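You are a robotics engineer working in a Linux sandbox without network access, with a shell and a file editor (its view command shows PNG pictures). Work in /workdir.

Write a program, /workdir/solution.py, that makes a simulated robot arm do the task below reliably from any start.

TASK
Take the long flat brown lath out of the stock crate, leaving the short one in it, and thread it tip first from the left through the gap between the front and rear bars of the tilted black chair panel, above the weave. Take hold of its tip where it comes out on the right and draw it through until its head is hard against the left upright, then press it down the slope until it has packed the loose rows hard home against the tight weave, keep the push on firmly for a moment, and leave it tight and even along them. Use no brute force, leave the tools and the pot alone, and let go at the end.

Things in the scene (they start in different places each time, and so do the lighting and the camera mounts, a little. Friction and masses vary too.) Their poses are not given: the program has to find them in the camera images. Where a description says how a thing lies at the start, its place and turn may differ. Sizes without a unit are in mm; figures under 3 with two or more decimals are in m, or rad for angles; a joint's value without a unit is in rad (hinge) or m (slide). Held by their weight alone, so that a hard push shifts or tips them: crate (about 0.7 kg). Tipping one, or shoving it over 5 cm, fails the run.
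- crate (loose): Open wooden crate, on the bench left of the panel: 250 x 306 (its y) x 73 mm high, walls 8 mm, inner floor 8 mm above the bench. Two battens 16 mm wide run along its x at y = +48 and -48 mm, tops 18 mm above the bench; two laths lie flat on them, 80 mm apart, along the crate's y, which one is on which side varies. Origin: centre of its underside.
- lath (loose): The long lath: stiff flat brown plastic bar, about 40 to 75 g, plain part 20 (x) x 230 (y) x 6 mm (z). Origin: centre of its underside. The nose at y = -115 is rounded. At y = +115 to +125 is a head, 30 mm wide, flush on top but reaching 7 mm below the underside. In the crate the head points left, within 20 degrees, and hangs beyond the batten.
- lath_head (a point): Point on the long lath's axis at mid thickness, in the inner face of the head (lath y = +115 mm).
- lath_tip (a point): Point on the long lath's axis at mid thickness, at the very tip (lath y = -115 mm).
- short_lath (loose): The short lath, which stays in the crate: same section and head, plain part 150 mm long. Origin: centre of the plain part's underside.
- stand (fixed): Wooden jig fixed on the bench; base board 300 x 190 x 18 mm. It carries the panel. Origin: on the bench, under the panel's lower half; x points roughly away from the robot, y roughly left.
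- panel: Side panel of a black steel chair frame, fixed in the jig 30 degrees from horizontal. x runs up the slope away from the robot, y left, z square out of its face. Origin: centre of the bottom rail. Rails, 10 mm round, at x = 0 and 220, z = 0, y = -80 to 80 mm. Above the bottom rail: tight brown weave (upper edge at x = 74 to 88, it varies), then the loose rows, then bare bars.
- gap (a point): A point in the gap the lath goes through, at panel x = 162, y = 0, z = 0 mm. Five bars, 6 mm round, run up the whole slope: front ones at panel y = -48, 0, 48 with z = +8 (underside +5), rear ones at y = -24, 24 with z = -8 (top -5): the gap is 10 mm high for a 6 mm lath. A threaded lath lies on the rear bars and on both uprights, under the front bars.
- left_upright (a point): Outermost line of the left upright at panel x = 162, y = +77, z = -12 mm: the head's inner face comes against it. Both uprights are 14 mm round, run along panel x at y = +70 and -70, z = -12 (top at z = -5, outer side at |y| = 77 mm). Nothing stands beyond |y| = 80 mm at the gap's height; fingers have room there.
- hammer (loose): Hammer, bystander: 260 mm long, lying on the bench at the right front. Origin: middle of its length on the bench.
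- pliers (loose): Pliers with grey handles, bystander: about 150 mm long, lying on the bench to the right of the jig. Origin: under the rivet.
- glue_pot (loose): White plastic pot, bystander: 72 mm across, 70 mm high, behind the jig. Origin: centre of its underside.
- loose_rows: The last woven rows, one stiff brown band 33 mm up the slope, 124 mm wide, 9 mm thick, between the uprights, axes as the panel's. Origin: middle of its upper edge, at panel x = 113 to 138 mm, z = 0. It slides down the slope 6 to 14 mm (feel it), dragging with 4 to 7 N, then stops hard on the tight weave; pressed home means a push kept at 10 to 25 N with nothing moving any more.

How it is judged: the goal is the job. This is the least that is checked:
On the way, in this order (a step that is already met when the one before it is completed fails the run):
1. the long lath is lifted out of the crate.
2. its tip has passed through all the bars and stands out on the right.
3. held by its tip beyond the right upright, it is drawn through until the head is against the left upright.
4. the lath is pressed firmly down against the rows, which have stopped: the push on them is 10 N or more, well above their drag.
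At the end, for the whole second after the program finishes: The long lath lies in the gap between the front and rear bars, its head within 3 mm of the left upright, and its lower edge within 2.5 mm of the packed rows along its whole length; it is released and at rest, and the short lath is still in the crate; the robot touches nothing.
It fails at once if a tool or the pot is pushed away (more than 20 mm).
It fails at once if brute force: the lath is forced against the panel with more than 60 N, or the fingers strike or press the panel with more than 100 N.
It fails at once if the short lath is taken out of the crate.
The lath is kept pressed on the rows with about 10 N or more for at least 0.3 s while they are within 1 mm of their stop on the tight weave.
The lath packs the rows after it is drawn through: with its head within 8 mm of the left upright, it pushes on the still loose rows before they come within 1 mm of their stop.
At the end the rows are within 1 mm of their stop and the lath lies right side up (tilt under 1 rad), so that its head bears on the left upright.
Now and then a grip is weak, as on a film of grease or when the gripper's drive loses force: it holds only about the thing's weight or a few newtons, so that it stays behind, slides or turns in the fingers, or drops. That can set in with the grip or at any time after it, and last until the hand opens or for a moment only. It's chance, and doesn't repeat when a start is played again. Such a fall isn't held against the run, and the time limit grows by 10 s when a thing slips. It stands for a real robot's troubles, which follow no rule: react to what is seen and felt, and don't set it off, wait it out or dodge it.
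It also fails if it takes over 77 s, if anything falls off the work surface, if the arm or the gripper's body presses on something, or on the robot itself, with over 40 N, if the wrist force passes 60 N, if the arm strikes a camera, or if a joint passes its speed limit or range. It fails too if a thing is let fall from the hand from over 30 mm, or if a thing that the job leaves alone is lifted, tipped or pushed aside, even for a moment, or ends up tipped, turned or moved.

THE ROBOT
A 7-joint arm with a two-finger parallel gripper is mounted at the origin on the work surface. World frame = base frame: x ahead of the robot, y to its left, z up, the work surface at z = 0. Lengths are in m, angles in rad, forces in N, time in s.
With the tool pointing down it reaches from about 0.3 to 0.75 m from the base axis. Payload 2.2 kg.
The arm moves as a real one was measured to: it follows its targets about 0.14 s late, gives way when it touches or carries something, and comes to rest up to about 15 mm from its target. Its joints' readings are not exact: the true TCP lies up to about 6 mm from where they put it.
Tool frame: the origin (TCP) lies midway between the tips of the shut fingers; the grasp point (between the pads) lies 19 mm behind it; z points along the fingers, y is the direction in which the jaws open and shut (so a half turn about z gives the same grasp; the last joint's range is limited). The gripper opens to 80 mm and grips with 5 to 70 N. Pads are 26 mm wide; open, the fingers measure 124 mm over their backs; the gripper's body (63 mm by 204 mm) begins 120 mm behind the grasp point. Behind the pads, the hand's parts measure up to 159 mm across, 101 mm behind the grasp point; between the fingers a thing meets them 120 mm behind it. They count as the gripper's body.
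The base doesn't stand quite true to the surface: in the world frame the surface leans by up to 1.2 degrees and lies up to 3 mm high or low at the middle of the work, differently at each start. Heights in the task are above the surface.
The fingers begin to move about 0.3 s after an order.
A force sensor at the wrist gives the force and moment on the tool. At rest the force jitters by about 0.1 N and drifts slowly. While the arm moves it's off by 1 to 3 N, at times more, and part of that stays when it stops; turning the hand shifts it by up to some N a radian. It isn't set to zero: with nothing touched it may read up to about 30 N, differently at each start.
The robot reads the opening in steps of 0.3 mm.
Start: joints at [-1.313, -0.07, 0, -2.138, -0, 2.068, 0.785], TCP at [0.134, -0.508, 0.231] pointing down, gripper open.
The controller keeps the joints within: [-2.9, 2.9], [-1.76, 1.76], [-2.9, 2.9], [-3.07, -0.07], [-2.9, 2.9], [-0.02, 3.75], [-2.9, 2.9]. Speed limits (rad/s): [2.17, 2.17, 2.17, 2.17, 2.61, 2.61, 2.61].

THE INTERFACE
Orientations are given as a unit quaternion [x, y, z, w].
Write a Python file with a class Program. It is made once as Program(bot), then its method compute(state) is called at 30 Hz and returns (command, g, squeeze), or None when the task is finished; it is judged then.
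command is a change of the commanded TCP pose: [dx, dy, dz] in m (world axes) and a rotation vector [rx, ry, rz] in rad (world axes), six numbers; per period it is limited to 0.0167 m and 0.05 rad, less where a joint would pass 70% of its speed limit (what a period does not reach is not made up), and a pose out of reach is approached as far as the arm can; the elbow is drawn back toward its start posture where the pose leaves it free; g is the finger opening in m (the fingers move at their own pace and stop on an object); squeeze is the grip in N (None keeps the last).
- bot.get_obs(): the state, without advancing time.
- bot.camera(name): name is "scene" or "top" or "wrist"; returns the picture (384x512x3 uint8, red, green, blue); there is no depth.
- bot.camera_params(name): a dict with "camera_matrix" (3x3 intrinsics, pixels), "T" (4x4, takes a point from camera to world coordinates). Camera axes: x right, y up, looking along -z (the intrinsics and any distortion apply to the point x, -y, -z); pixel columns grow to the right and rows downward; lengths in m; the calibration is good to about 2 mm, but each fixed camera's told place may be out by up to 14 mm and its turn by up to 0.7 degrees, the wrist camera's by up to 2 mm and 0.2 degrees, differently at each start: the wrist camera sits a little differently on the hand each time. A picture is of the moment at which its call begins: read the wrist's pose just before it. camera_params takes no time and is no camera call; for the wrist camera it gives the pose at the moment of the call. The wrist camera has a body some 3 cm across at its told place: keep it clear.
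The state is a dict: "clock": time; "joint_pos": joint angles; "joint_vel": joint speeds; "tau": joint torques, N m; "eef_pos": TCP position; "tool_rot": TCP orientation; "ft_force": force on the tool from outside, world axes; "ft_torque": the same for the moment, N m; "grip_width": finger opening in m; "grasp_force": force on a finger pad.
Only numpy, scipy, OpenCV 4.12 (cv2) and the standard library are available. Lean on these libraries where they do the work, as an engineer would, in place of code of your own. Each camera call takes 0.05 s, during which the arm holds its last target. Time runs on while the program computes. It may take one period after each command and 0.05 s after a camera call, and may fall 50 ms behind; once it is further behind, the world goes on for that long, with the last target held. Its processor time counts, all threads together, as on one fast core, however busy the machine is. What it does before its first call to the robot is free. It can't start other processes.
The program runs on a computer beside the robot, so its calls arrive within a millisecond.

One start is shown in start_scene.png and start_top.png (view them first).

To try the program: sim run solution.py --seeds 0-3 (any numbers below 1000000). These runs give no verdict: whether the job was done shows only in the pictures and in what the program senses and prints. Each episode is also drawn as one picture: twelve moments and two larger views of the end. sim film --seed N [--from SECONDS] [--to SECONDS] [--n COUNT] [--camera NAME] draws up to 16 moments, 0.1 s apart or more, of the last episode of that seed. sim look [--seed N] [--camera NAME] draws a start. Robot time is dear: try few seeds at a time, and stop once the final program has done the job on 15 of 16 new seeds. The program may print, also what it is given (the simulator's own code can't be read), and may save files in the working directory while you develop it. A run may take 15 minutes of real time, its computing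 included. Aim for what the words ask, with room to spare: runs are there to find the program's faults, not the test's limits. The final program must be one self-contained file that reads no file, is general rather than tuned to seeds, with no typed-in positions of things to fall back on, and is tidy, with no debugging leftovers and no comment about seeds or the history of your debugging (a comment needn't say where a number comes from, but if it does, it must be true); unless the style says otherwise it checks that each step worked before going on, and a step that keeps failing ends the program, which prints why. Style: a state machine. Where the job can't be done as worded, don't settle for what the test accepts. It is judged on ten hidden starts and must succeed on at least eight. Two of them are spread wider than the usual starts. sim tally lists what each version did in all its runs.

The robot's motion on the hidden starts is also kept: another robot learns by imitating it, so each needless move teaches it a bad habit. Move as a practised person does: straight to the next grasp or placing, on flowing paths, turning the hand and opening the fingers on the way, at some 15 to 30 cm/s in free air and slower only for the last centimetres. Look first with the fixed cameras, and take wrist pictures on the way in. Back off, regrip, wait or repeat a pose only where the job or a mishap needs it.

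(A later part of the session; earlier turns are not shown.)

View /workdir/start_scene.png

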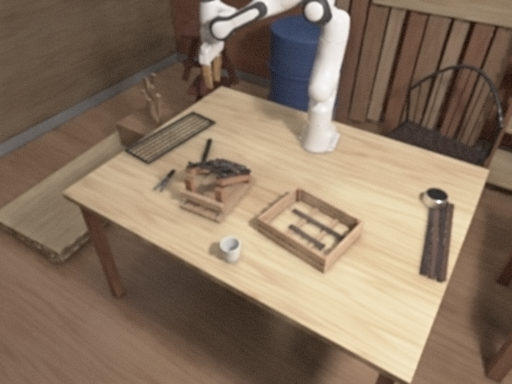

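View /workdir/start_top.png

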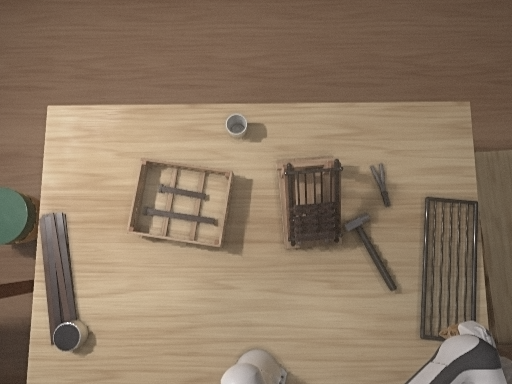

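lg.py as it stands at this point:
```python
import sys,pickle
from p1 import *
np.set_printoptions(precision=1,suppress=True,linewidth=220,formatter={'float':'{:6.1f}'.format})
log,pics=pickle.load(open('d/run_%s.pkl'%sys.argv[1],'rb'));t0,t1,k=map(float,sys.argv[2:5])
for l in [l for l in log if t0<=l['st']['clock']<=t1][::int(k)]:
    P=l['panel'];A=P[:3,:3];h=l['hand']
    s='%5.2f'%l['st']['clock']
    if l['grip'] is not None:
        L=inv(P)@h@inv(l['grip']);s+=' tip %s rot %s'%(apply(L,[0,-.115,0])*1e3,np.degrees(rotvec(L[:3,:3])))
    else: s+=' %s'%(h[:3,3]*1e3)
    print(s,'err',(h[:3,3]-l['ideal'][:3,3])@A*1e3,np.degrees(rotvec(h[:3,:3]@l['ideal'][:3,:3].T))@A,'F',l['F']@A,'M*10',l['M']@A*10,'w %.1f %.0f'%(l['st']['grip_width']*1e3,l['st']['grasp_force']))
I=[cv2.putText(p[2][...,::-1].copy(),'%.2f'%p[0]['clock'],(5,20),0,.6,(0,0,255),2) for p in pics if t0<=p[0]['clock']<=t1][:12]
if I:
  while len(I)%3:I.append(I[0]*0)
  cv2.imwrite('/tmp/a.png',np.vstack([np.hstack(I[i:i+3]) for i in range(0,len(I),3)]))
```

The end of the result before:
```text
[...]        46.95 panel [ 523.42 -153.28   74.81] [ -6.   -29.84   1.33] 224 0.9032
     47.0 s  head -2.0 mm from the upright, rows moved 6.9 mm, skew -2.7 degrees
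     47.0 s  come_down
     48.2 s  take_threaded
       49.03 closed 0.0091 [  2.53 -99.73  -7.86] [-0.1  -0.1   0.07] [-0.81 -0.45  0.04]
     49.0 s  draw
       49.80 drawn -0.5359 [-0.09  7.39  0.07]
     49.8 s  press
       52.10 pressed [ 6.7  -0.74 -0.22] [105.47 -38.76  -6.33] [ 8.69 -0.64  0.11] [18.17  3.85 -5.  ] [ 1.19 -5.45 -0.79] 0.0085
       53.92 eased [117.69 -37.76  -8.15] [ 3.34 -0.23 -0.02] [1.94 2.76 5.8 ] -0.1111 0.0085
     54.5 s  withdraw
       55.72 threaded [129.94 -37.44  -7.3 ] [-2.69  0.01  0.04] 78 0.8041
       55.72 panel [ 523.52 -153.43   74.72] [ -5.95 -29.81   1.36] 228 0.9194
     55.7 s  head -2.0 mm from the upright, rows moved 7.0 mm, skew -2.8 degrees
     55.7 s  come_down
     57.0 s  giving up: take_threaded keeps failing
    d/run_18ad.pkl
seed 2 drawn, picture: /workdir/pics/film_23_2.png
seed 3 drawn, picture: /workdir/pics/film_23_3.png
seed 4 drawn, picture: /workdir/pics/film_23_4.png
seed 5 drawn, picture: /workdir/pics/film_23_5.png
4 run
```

```bash
cd /workdir; cat > w.py <<'E'
import sys,pickle
for n in sys.argv[1:]:
  log,pics=pickle.load(open('d/run_%s.pkl'%n,'rb'));last=None;o=[]
  for l in log:
    w,f=l['st']['grip_width']*1e3,l['st']['grasp_force']
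    if f>3 and (last is None or abs(w-last[0])>.7 or abs(f-last[1])>6): o.append('%.2f:%.1f/%.0f'%(l['st']['clock'],w,f));last=(w,f)
    if f<=3 and last: last=None;o.append('|')
  print(n,' '.join(o),'\n')
E
python3 w.py cfcb 30a8 4754 18ad; python3 lg.py cfcb 16.6 18.4 2;  python3 lg.py 18ad 15.6 19.6 4
```

View /workdir/pics/film_23_5.png

```text
cfcb 6.15:17.9/13 6.18:16.2/70 11.18:17.6/20 | 14.15:17.9/15 14.18:15.6/70 17.55:11.9/40 17.58:11.9/48 17.62:6.8/70 17.65:4.5/70 17.68:3.7/70 17.75:2.8/70 18.02:4.8/50 18.05:7.1/39 18.08:9.9/29 18.12:12.8/19 18.15:15.9/10 18.18:19.0/4 | 21.57:17.6/10 21.60:14.8/36 21.63:11.9/61 21.67:9.7/73 21.83:8.8/73 26.82:10.2/49 26.85:12.5/34 26.88:15.3/20 26.92:18.2/7 | 30.20:17.9/11 30.23:14.8/36 30.27:11.9/61 30.30:9.9/72 30.33:9.1/72 32.40:8.2/73 34.55:10.2/50 34.58:12.5/37 34.62:15.3/21 34.65:18.2/9 | 

30a8 6.38:17.9/12 6.42:16.2/70 6.57:13.1/53 6.60:15.3/20 6.63:16.8/15 6.83:15.3/36 6.87:10.5/70 6.90:9.4/70 7.18:16.5/8 7.22:17.9/8 7.98:11.6/70 8.02:9.7/70 8.08:8.8/70 8.28:10.5/47 8.32:12.8/32 8.35:15.6/18 8.38:18.5/4 | 13.38:17.6/10 13.42:14.8/36 13.45:11.9/61 13.48:9.7/70 13.55:8.8/70 18.48:10.5/47 18.52:12.8/32 18.55:15.6/18 18.58:18.5/4 | 21.52:17.6/10 21.55:14.8/36 21.58:11.9/60 21.62:9.7/71 21.65:8.8/71 23.15:8.0/71 26.93:9.4/51 26.97:11.6/37 27.00:14.5/23 27.03:17.3/11 27.07:20.4/3 | 30.35:17.9/11 30.38:14.8/36 30.42:11.9/61 30.45:9.7/72 30.52:8.8/72 34.40:10.2/49 34.43:12.5/34 34.47:15.3/20 34.50:18.2/8 | 37.82:17.6/7 37.85:14.8/28 37.88:11.6/47 37.92:8.8/66 37.95:6.8/70 37.98:6.0/70 38.15:5.1/70 38.42:7.1/49 38.45:9.4/37 38.48:12.2/26 38.52:15.1/15 38.55:18.2/4 | 

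4754 5.98:17.9/12 6.02:16.2/70 11.17:17.6/20 | 14.13:17.9/17 14.17:15.9/70 19.65:17.3/28 | 

18ad 6.17:17.9/12 6.20:16.2/70 11.07:17.6/20 | 14.03:17.9/20 14.07:16.2/70 19.02:13.1/53 19.05:15.3/16 19.08:16.2/24 19.12:10.2/70 19.15:8.5/70 19.25:7.7/70 19.38:9.7/48 19.42:11.9/33 19.45:14.5/20 19.48:17.6/8 | 22.83:17.9/11 22.87:14.8/36 22.90:11.9/61 22.93:9.9/70 22.97:9.1/70 25.13:8.2/74 27.85:10.2/48 27.88:12.8/34 27.92:15.3/20 27.95:18.2/7 | 31.23:17.9/10 31.27:14.8/36 31.30:11.9/61 31.33:9.9/70 31.37:9.1/70 33.57:8.2/74 36.72:10.2/48 36.75:12.8/34 36.78:15.3/20 36.82:18.2/6 | 40.10:17.9/10 40.13:14.8/36 40.17:11.9/61 40.20:9.9/70 40.23:9.1/70 42.40:8.2/74 45.48:10.2/48 45.52:12.8/34 45.55:15.3/20 45.58:18.2/7 | 48.87:17.9/10 48.90:14.8/36 48.93:11.9/61 48.97:9.9/70 49.00:9.1/70 51.20:8.2/74 54.25:10.5/48 54.28:12.8/34 54.32:15.3/19 54.35:18.2/6 | 

16.62 tip [ 126.5 -158.6   -5.0] rot [  -0.2   -0.7   -0.3] err [  25.4    1.0   -0.0] [  -0.2   -0.4   -0.5] F [   6.3    1.9   -1.2] M*10 [   6.4  -18.7   -6.6] w 15.6 70
16.68 tip [ 124.0 -158.6   -4.7] rot [  -0.2   -0.6   -0.3] err [  26.9    0.6    0.3] [  -0.2   -0.4   -0.4] F [   6.7    1.7   -1.0] M*10 [   6.6  -19.9   -7.1] w 15.6 70
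16.75 tip [ 121.2 -158.5   -4.6] rot [  -0.1   -0.6   -0.3] err [  28.1    0.5    0.4] [  -0.2   -0.4   -0.4] F [   7.2    1.6   -0.6] M*10 [   6.7  -21.1   -7.7] w 15.6 70
16.82 tip [ 118.6 -158.4   -4.4] rot [  -0.1   -0.6   -0.3] err [  29.5    0.4    0.6] [  -0.1   -0.3   -0.4] F [   7.5    1.6   -0.5] M*10 [   6.7  -22.6   -8.3] w 15.6 70
16.88 tip [ 115.9 -158.2   -4.2] rot [  -0.0   -0.6   -0.3] err [  30.8    0.5    0.8] [  -0.1   -0.3   -0.4] F [   8.2    1.8   -0.4] M*10 [   6.9  -24.0   -8.8] w 15.6 70
16.95 tip [ 115.5 -158.1   -3.6] rot [  -0.0   -0.8   -0.3] err [  34.4    0.5    1.4] [  -0.1   -0.5   -0.3] F [  10.6    1.5   -1.7] M*10 [   5.8  -30.9   -9.1] w 15.6 70
17.02 tip [ 115.3 -158.2   -3.4] rot [  -0.1   -0.9   -0.1] err [  38.2    0.3    1.6] [  -0.2   -0.7   -0.2] F [  11.7    1.6   -2.1] M*10 [   5.4  -34.3   -9.1] w 15.6 70
17.08 tip [ 115.2 -158.2   -3.3] rot [  -0.1   -1.0    0.1] err [  42.0    0.3    1.6] [  -0.2   -0.7   -0.1] F [  12.8    1.8   -2.1] M*10 [   5.3  -38.0   -9.2] w 15.6 70
17.15 tip [ 115.0 -157.9   -3.5] rot [  -0.1   -0.9    0.6] err [  45.7    0.4    1.5] [  -0.2   -0.7    0.1] F [  13.8    1.8   -2.0] M*10 [   4.8  -41.4   -8.3] w 15.6 71
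17.22 tip [ 115.0 -157.9   -3.5] rot [  -0.1   -1.0    1.0] err [  49.4    0.5    1.5] [  -0.2   -0.7    0.0] F [  14.8    2.2   -2.0] M*10 [   6.5  -44.4   -8.9] w 15.6 71
17.28 tip [ 115.2 -158.0   -3.4] rot [  -0.1   -1.0    1.6] err [  52.8    1.0    1.6] [  -0.2   -0.7   -0.1] F [  15.9    2.8   -2.1] M*10 [   8.7  -47.1   -9.8] w 15.6 72
17.35 tip [ 115.3 -158.1   -3.4] rot [  -0.1   -1.0    2.3] err [  55.5    1.7    1.6] [  -0.2   -0.7   -0.3] F [  16.6    3.6   -2.0] M*10 [  10.3  -49.5  -10.3] w 15.6 72
17.42 tip [ 115.5 -158.2   -3.4] rot [  -0.1   -1.0    3.2] err [  57.6    2.5    1.6] [  -0.2   -0.7   -0.5] F [  17.3    3.6   -2.2] M*10 [  10.5  -51.5  -10.9] w 15.6 72
17.48 tip [ 115.7 -158.3   -3.4] rot [  -0.1   -1.0    4.1] err [  59.1    3.2    1.6] [  -0.2   -0.7   -0.6] F [  17.7    3.2   -3.0] M*10 [   9.1  -52.6  -11.3] w 15.6 72
17.55 tip [ 115.4 -159.4   -3.2] rot [  -0.3   -0.9    5.4] err [  59.3    2.7    1.8] [  -0.3   -0.6   -0.4] F [  15.2    0.9   -1.4] M*10 [   1.2  -43.4   -6.4] w 11.9 40
17.62 tip [ 113.4 -162.2   -2.9] rot [  -0.3   -0.6    7.1] err [  57.4    0.6    2.0] [  -0.4   -0.4    0.5] F [  17.4    2.5   -0.4] M*10 [   8.7  -50.6   -2.3] w 6.8 70
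17.68 tip [ 113.1 -162.3   -2.8] rot [  -0.2   -0.6    8.1] err [   0.0    0.0    0.0] [   0.0    0.0    0.0] F [  18.0    3.0   -0.6] M*10 [   9.5  -53.6   -1.2] w 3.7 70
17.75 tip [ 113.7 -162.3   -2.6] rot [  -0.1   -0.5    8.8] err [   0.4    0.0    0.2] [   0.1    0.1    0.7] F [  15.1    2.4   -1.1] M*10 [   7.8  -47.2   -1.1] w 2.8 70
17.82 tip [ 115.5 -162.3   -2.3] rot [  -0.1    0.1    9.9] err [   1.9   -0.0    0.5] [   0.0    0.7    1.8] F [   8.1    0.8   -1.4] M*10 [   2.4  -25.6   -0.5] w 2.6 70
17.88 tip [ 116.7 -162.3   -2.0] rot [  -0.0    0.9    9.7] err [   3.0   -0.1    0.8] [   0.0    1.5    1.6] F [   3.5   -0.5   -2.3] M*10 [  -1.5   -8.7    0.1] w 2.8 70
17.95 tip [ 116.5 -162.4   -2.2] rot [  -0.0    1.0    9.1] err [   2.9   -0.1    0.7] [   0.0    1.6    0.9] F [   2.7   -0.6   -1.9] M*10 [  -1.5   -6.9    0.1] w 2.8 70
18.02 tip [ 116.3 -162.3   -2.2] rot [   0.1    0.8    8.6] err [   2.8    0.0    0.6] [   0.1    1.4    0.4] F [   2.8   -0.8   -1.9] M*10 [  -2.2   -7.7   -0.1] w 4.8 50
18.08 tip [ 116.2 -162.3   -2.3] rot [   0.1    0.5    8.2] err [   2.9    0.1    0.5] [   0.2    1.0    0.1] F [   2.7   -0.5   -1.8] M*10 [  -1.6   -7.4   -0.5] w 9.9 29
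18.15 tip [ 116.2 -162.3   -2.5] rot [   0.2    0.2    8.2] err [   3.0    0.1    0.4] [   0.3    0.7    0.0] F [   2.3   -0.2   -1.6] M*10 [  -0.8   -6.9   -1.0] w 15.9 10
18.22 tip [ 116.2 -162.9   -2.5] rot [   0.1   -0.1    8.2] err [   3.0   -0.5    0.3] [   0.2    0.5    0.0] F [   1.9   -0.3   -0.6] M*10 [  -1.5   -4.7   -0.4] w 22.2 1
18.28 tip [ 115.3 -163.3   -2.7] rot [   0.0   -0.2    8.2] err [   2.0   -1.0    0.1] [   0.2    0.4    0.1] F [   1.0    0.0    0.5] M*10 [  -0.8   -1.7    0.0] w 28.7 0
18.35 tip [ 113.4 -163.2   -3.1] rot [   0.1   -0.1    8.2] err [   0.2   -0.9   -0.5] [   0.2    0.4    0.1] F [   0.4   -0.0    0.4] M*10 [  -0.5   -0.2    0.2] w 35.2 0
15.60 tip [ 144.6 -153.2   -6.2] rot [   0.7   -0.0   -0.6] err [   0.3   19.4   -0.3] [   0.6    0.2    0.1] F [  -0.5    7.4    2.1] M*10 [  21.8    1.3   -0.2] w 15.9 70
15.73 tip [ 144.6 -153.1   -6.3] rot [   0.8   -0.0   -0.6] err [   2.4   23.5   -0.4] [   0.8    0.2   -0.0] F [  -0.8    7.0    3.0] M*10 [  21.3    2.7   -0.1] w 15.9 70
15.87 tip [ 144.3 -153.2   -6.9] rot [   0.3   -0.4   -0.5] err [   8.4   18.9   -1.1] [   0.3   -0.1   -0.2] F [   0.9    5.0    3.0] M*10 [  16.6   -1.4   -0.7] w 15.9 70
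16.00 tip [ 141.5 -154.5   -8.1] rot [  -0.4   -0.6   -0.4] err [  13.7   10.6   -2.5] [  -0.4   -0.4   -0.3] F [   1.8    2.2    3.5] M*10 [   9.8   -4.9   -1.8] w 15.9 70
16.13 tip [ 136.5 -155.9   -8.7] rot [  -0.4   -0.4   -0.2] err [  17.0    5.0   -3.1] [  -0.4   -0.2   -0.2] F [   4.0    2.9    3.1] M*10 [  12.9  -11.3   -3.4] w 15.9 70
16.27 tip [ 134.4 -155.9   -8.3] rot [  -0.2   -0.6   -0.2] err [  23.0    3.2   -2.6] [  -0.2   -0.4   -0.2] F [   5.8    2.1    0.1] M*10 [   9.8  -16.2   -5.3] w 15.9 70
16.40 tip [ 130.3 -155.9   -7.7] rot [  -0.2   -0.6   -0.2] err [  27.0    2.1   -2.0] [  -0.2   -0.4   -0.4] F [   7.1    2.0   -0.2] M*10 [   9.8  -20.1   -6.9] w 15.9 70
16.53 tip [ 125.9 -155.8   -6.5] rot [  -0.2   -0.6   -0.3] err [  30.6    1.5   -0.8] [  -0.2   -0.4   -0.5] F [   8.4    1.9   -0.7] M*10 [   8.3  -23.6   -8.8] w 16.2 70
16.67 tip [ 121.3 -155.4   -5.7] rot [  -0.1   -0.6   -0.4] err [  34.0    1.2    0.0] [  -0.2   -0.4   -0.5] F [   9.2    2.4   -0.5] M*10 [   9.0  -26.8  -10.6] w 16.2 70
16.80 tip [ 120.1 -155.2   -4.8] rot [  -0.3   -0.9   -0.3] err [  40.8    0.2    0.9] [  -0.3   -0.7   -0.3] F [  12.6    1.2   -1.6] M*10 [   6.2  -37.2  -11.0] w 16.2 70
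16.93 tip [ 119.9 -155.4   -4.6] rot [  -0.3   -1.0   -0.1] err [  48.3   -0.3    1.0] [  -0.3   -0.8   -0.2] F [  14.9    1.7   -2.0] M*10 [   7.9  -43.7  -11.2] w 16.2 70
17.07 tip [ 119.8 -155.5   -4.6] rot [  -0.3   -1.0    0.5] err [  54.3    1.6    1.1] [  -0.3   -0.8   -0.2] F [  16.5    2.9   -2.5] M*10 [  11.0  -48.3  -11.8] w 16.2 70
17.20 tip [ 119.5 -156.0   -4.1] rot [  -0.2   -0.9    1.8] err [  57.3    3.7    1.6] [  -0.2   -0.7   -0.1] F [  17.2    3.7   -0.8] M*10 [  12.4  -49.8  -10.0] w 16.2 71
17.33 tip [ 119.8 -156.0   -3.8] rot [  -0.2   -0.9    3.3] err [  58.9    5.3    1.9] [  -0.2   -0.6   -0.5] F [  18.8    3.5   -2.3] M*10 [  11.5  -54.7  -12.7] w 16.2 71
17.47 tip [ 120.4 -156.1   -3.6] rot [  -0.2   -0.8    5.0] err [  58.8    6.0    2.0] [  -0.2   -0.6   -0.8] F [  18.9    3.0   -3.0] M*10 [  10.5  -55.8  -14.9] w 16.5 72
17.60 tip [ 120.9 -156.4   -3.3] rot [  -0.1   -0.7    6.6] err [  57.7    6.7    2.4] [  -0.1   -0.5   -0.6] F [  19.0    3.2   -4.2] M*10 [  11.6  -56.1  -15.8] w 16.8 73
17.73 tip [ 121.2 -156.5   -3.2] rot [  -0.1   -0.7    7.5] err [  56.2    7.6    2.5] [  -0.1   -0.5   -0.6] F [  18.8    3.0   -4.7] M*10 [  10.6  -55.4  -16.3] w 16.8 73
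17.87 tip [ 121.3 -156.6   -3.4] rot [  -0.1   -0.6    7.8] err [  54.9    8.7    2.3] [  -0.1   -0.4   -0.5] F [  18.1    2.7   -3.9] M*10 [   9.5  -53.8  -16.4] w 16.8 72
18.00 tip [ 121.5 -156.7   -3.6] rot [  -0.1   -0.6    8.1] err [  54.2    9.9    2.1] [  -0.1   -0.4   -0.4] F [  17.9    3.9   -2.5] M*10 [  13.4  -52.6  -16.1] w 16.8 73
18.18 tip [ 122.1 -156.6   -3.8] rot [  -0.1   -0.5    8.6] err [  51.0    9.7    1.9] [  -0.1   -0.3    0.1] F [  15.5    3.1   -0.8] M*10 [  10.7  -45.2  -16.7] w 16.8 73
18.32 tip [ 122.6 -156.6   -4.3] rot [  -0.0   -0.3    8.9] err [  43.9    7.5    1.4] [  -0.1   -0.1    0.3] F [  12.5    2.5    0.9] M*10 [   8.8  -36.9  -17.0] w 16.8 73
18.45 tip [ 123.1 -156.6   -5.2] rot [   0.2    0.0    8.5] err [  35.8    6.0    0.6] [   0.2    0.3    0.2] F [  10.5    2.4    0.5] M*10 [   8.7  -30.3  -16.4] w 16.8 73
18.58 tip [ 123.4 -156.7   -6.7] rot [   0.3    0.3    7.8] err [  28.0    5.2   -0.8] [   0.3    0.5    0.2] F [   8.5    2.4    0.0] M*10 [   8.6  -24.3  -15.3] w 16.8 72
18.72 tip [ 124.2 -156.7   -7.5] rot [   0.3    0.3    6.6] err [  21.2    4.7   -1.7] [   0.2    0.6    0.4] F [   6.5    2.2    0.2] M*10 [   8.1  -19.2  -13.1] w 16.5 71
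18.85 tip [ 125.4 -156.8   -7.4] rot [   0.2    0.3    5.1] err [  16.4    4.4   -1.6] [   0.2    0.5    0.7] F [   5.0    1.8    0.0] M*10 [   6.8  -14.3   -9.8] w 16.2 70
18.98 tip [ 124.8 -156.9   -7.5] rot [   0.2    0.4    3.7] err [  12.1    4.4   -1.7] [   0.1    0.6    1.0] F [   3.5    2.1    0.2] M*10 [   7.2   -9.8   -6.9] w 16.2 69
19.12 tip [ 122.8 -159.1   -7.5] rot [   0.1    0.6    3.3] err [  -1.4   -1.3   -0.0] [  -0.0    0.2    0.0] F [   1.4    1.2    1.1] M*10 [   5.6   -5.7   -2.4] w 10.2 70
19.25 tip [ 126.0 -158.8   -7.0] rot [   0.0    1.1    4.3] err [   1.4   -1.0    0.4] [  -0.1    0.7    1.0] F [   0.6   -0.8    1.3] M*10 [  -1.8   -0.2   -1.0] w 7.7 70
19.38 tip [ 126.0 -158.8   -7.4] rot [   0.0    1.1    4.3] err [   1.4   -1.0    0.0] [  -0.1    0.7    1.0] F [   1.0   -0.8    2.2] M*10 [  -1.4   -1.9   -1.1] w 9.7 48
19.52 tip [ 126.1 -158.7   -7.7] rot [   0.0    1.0    3.8] err [   1.6   -0.9   -0.3] [  -0.1    0.5    0.6] F [   0.9   -0.8    1.3] M*10 [  -1.1   -1.8   -0.5] w 20.4 1
```

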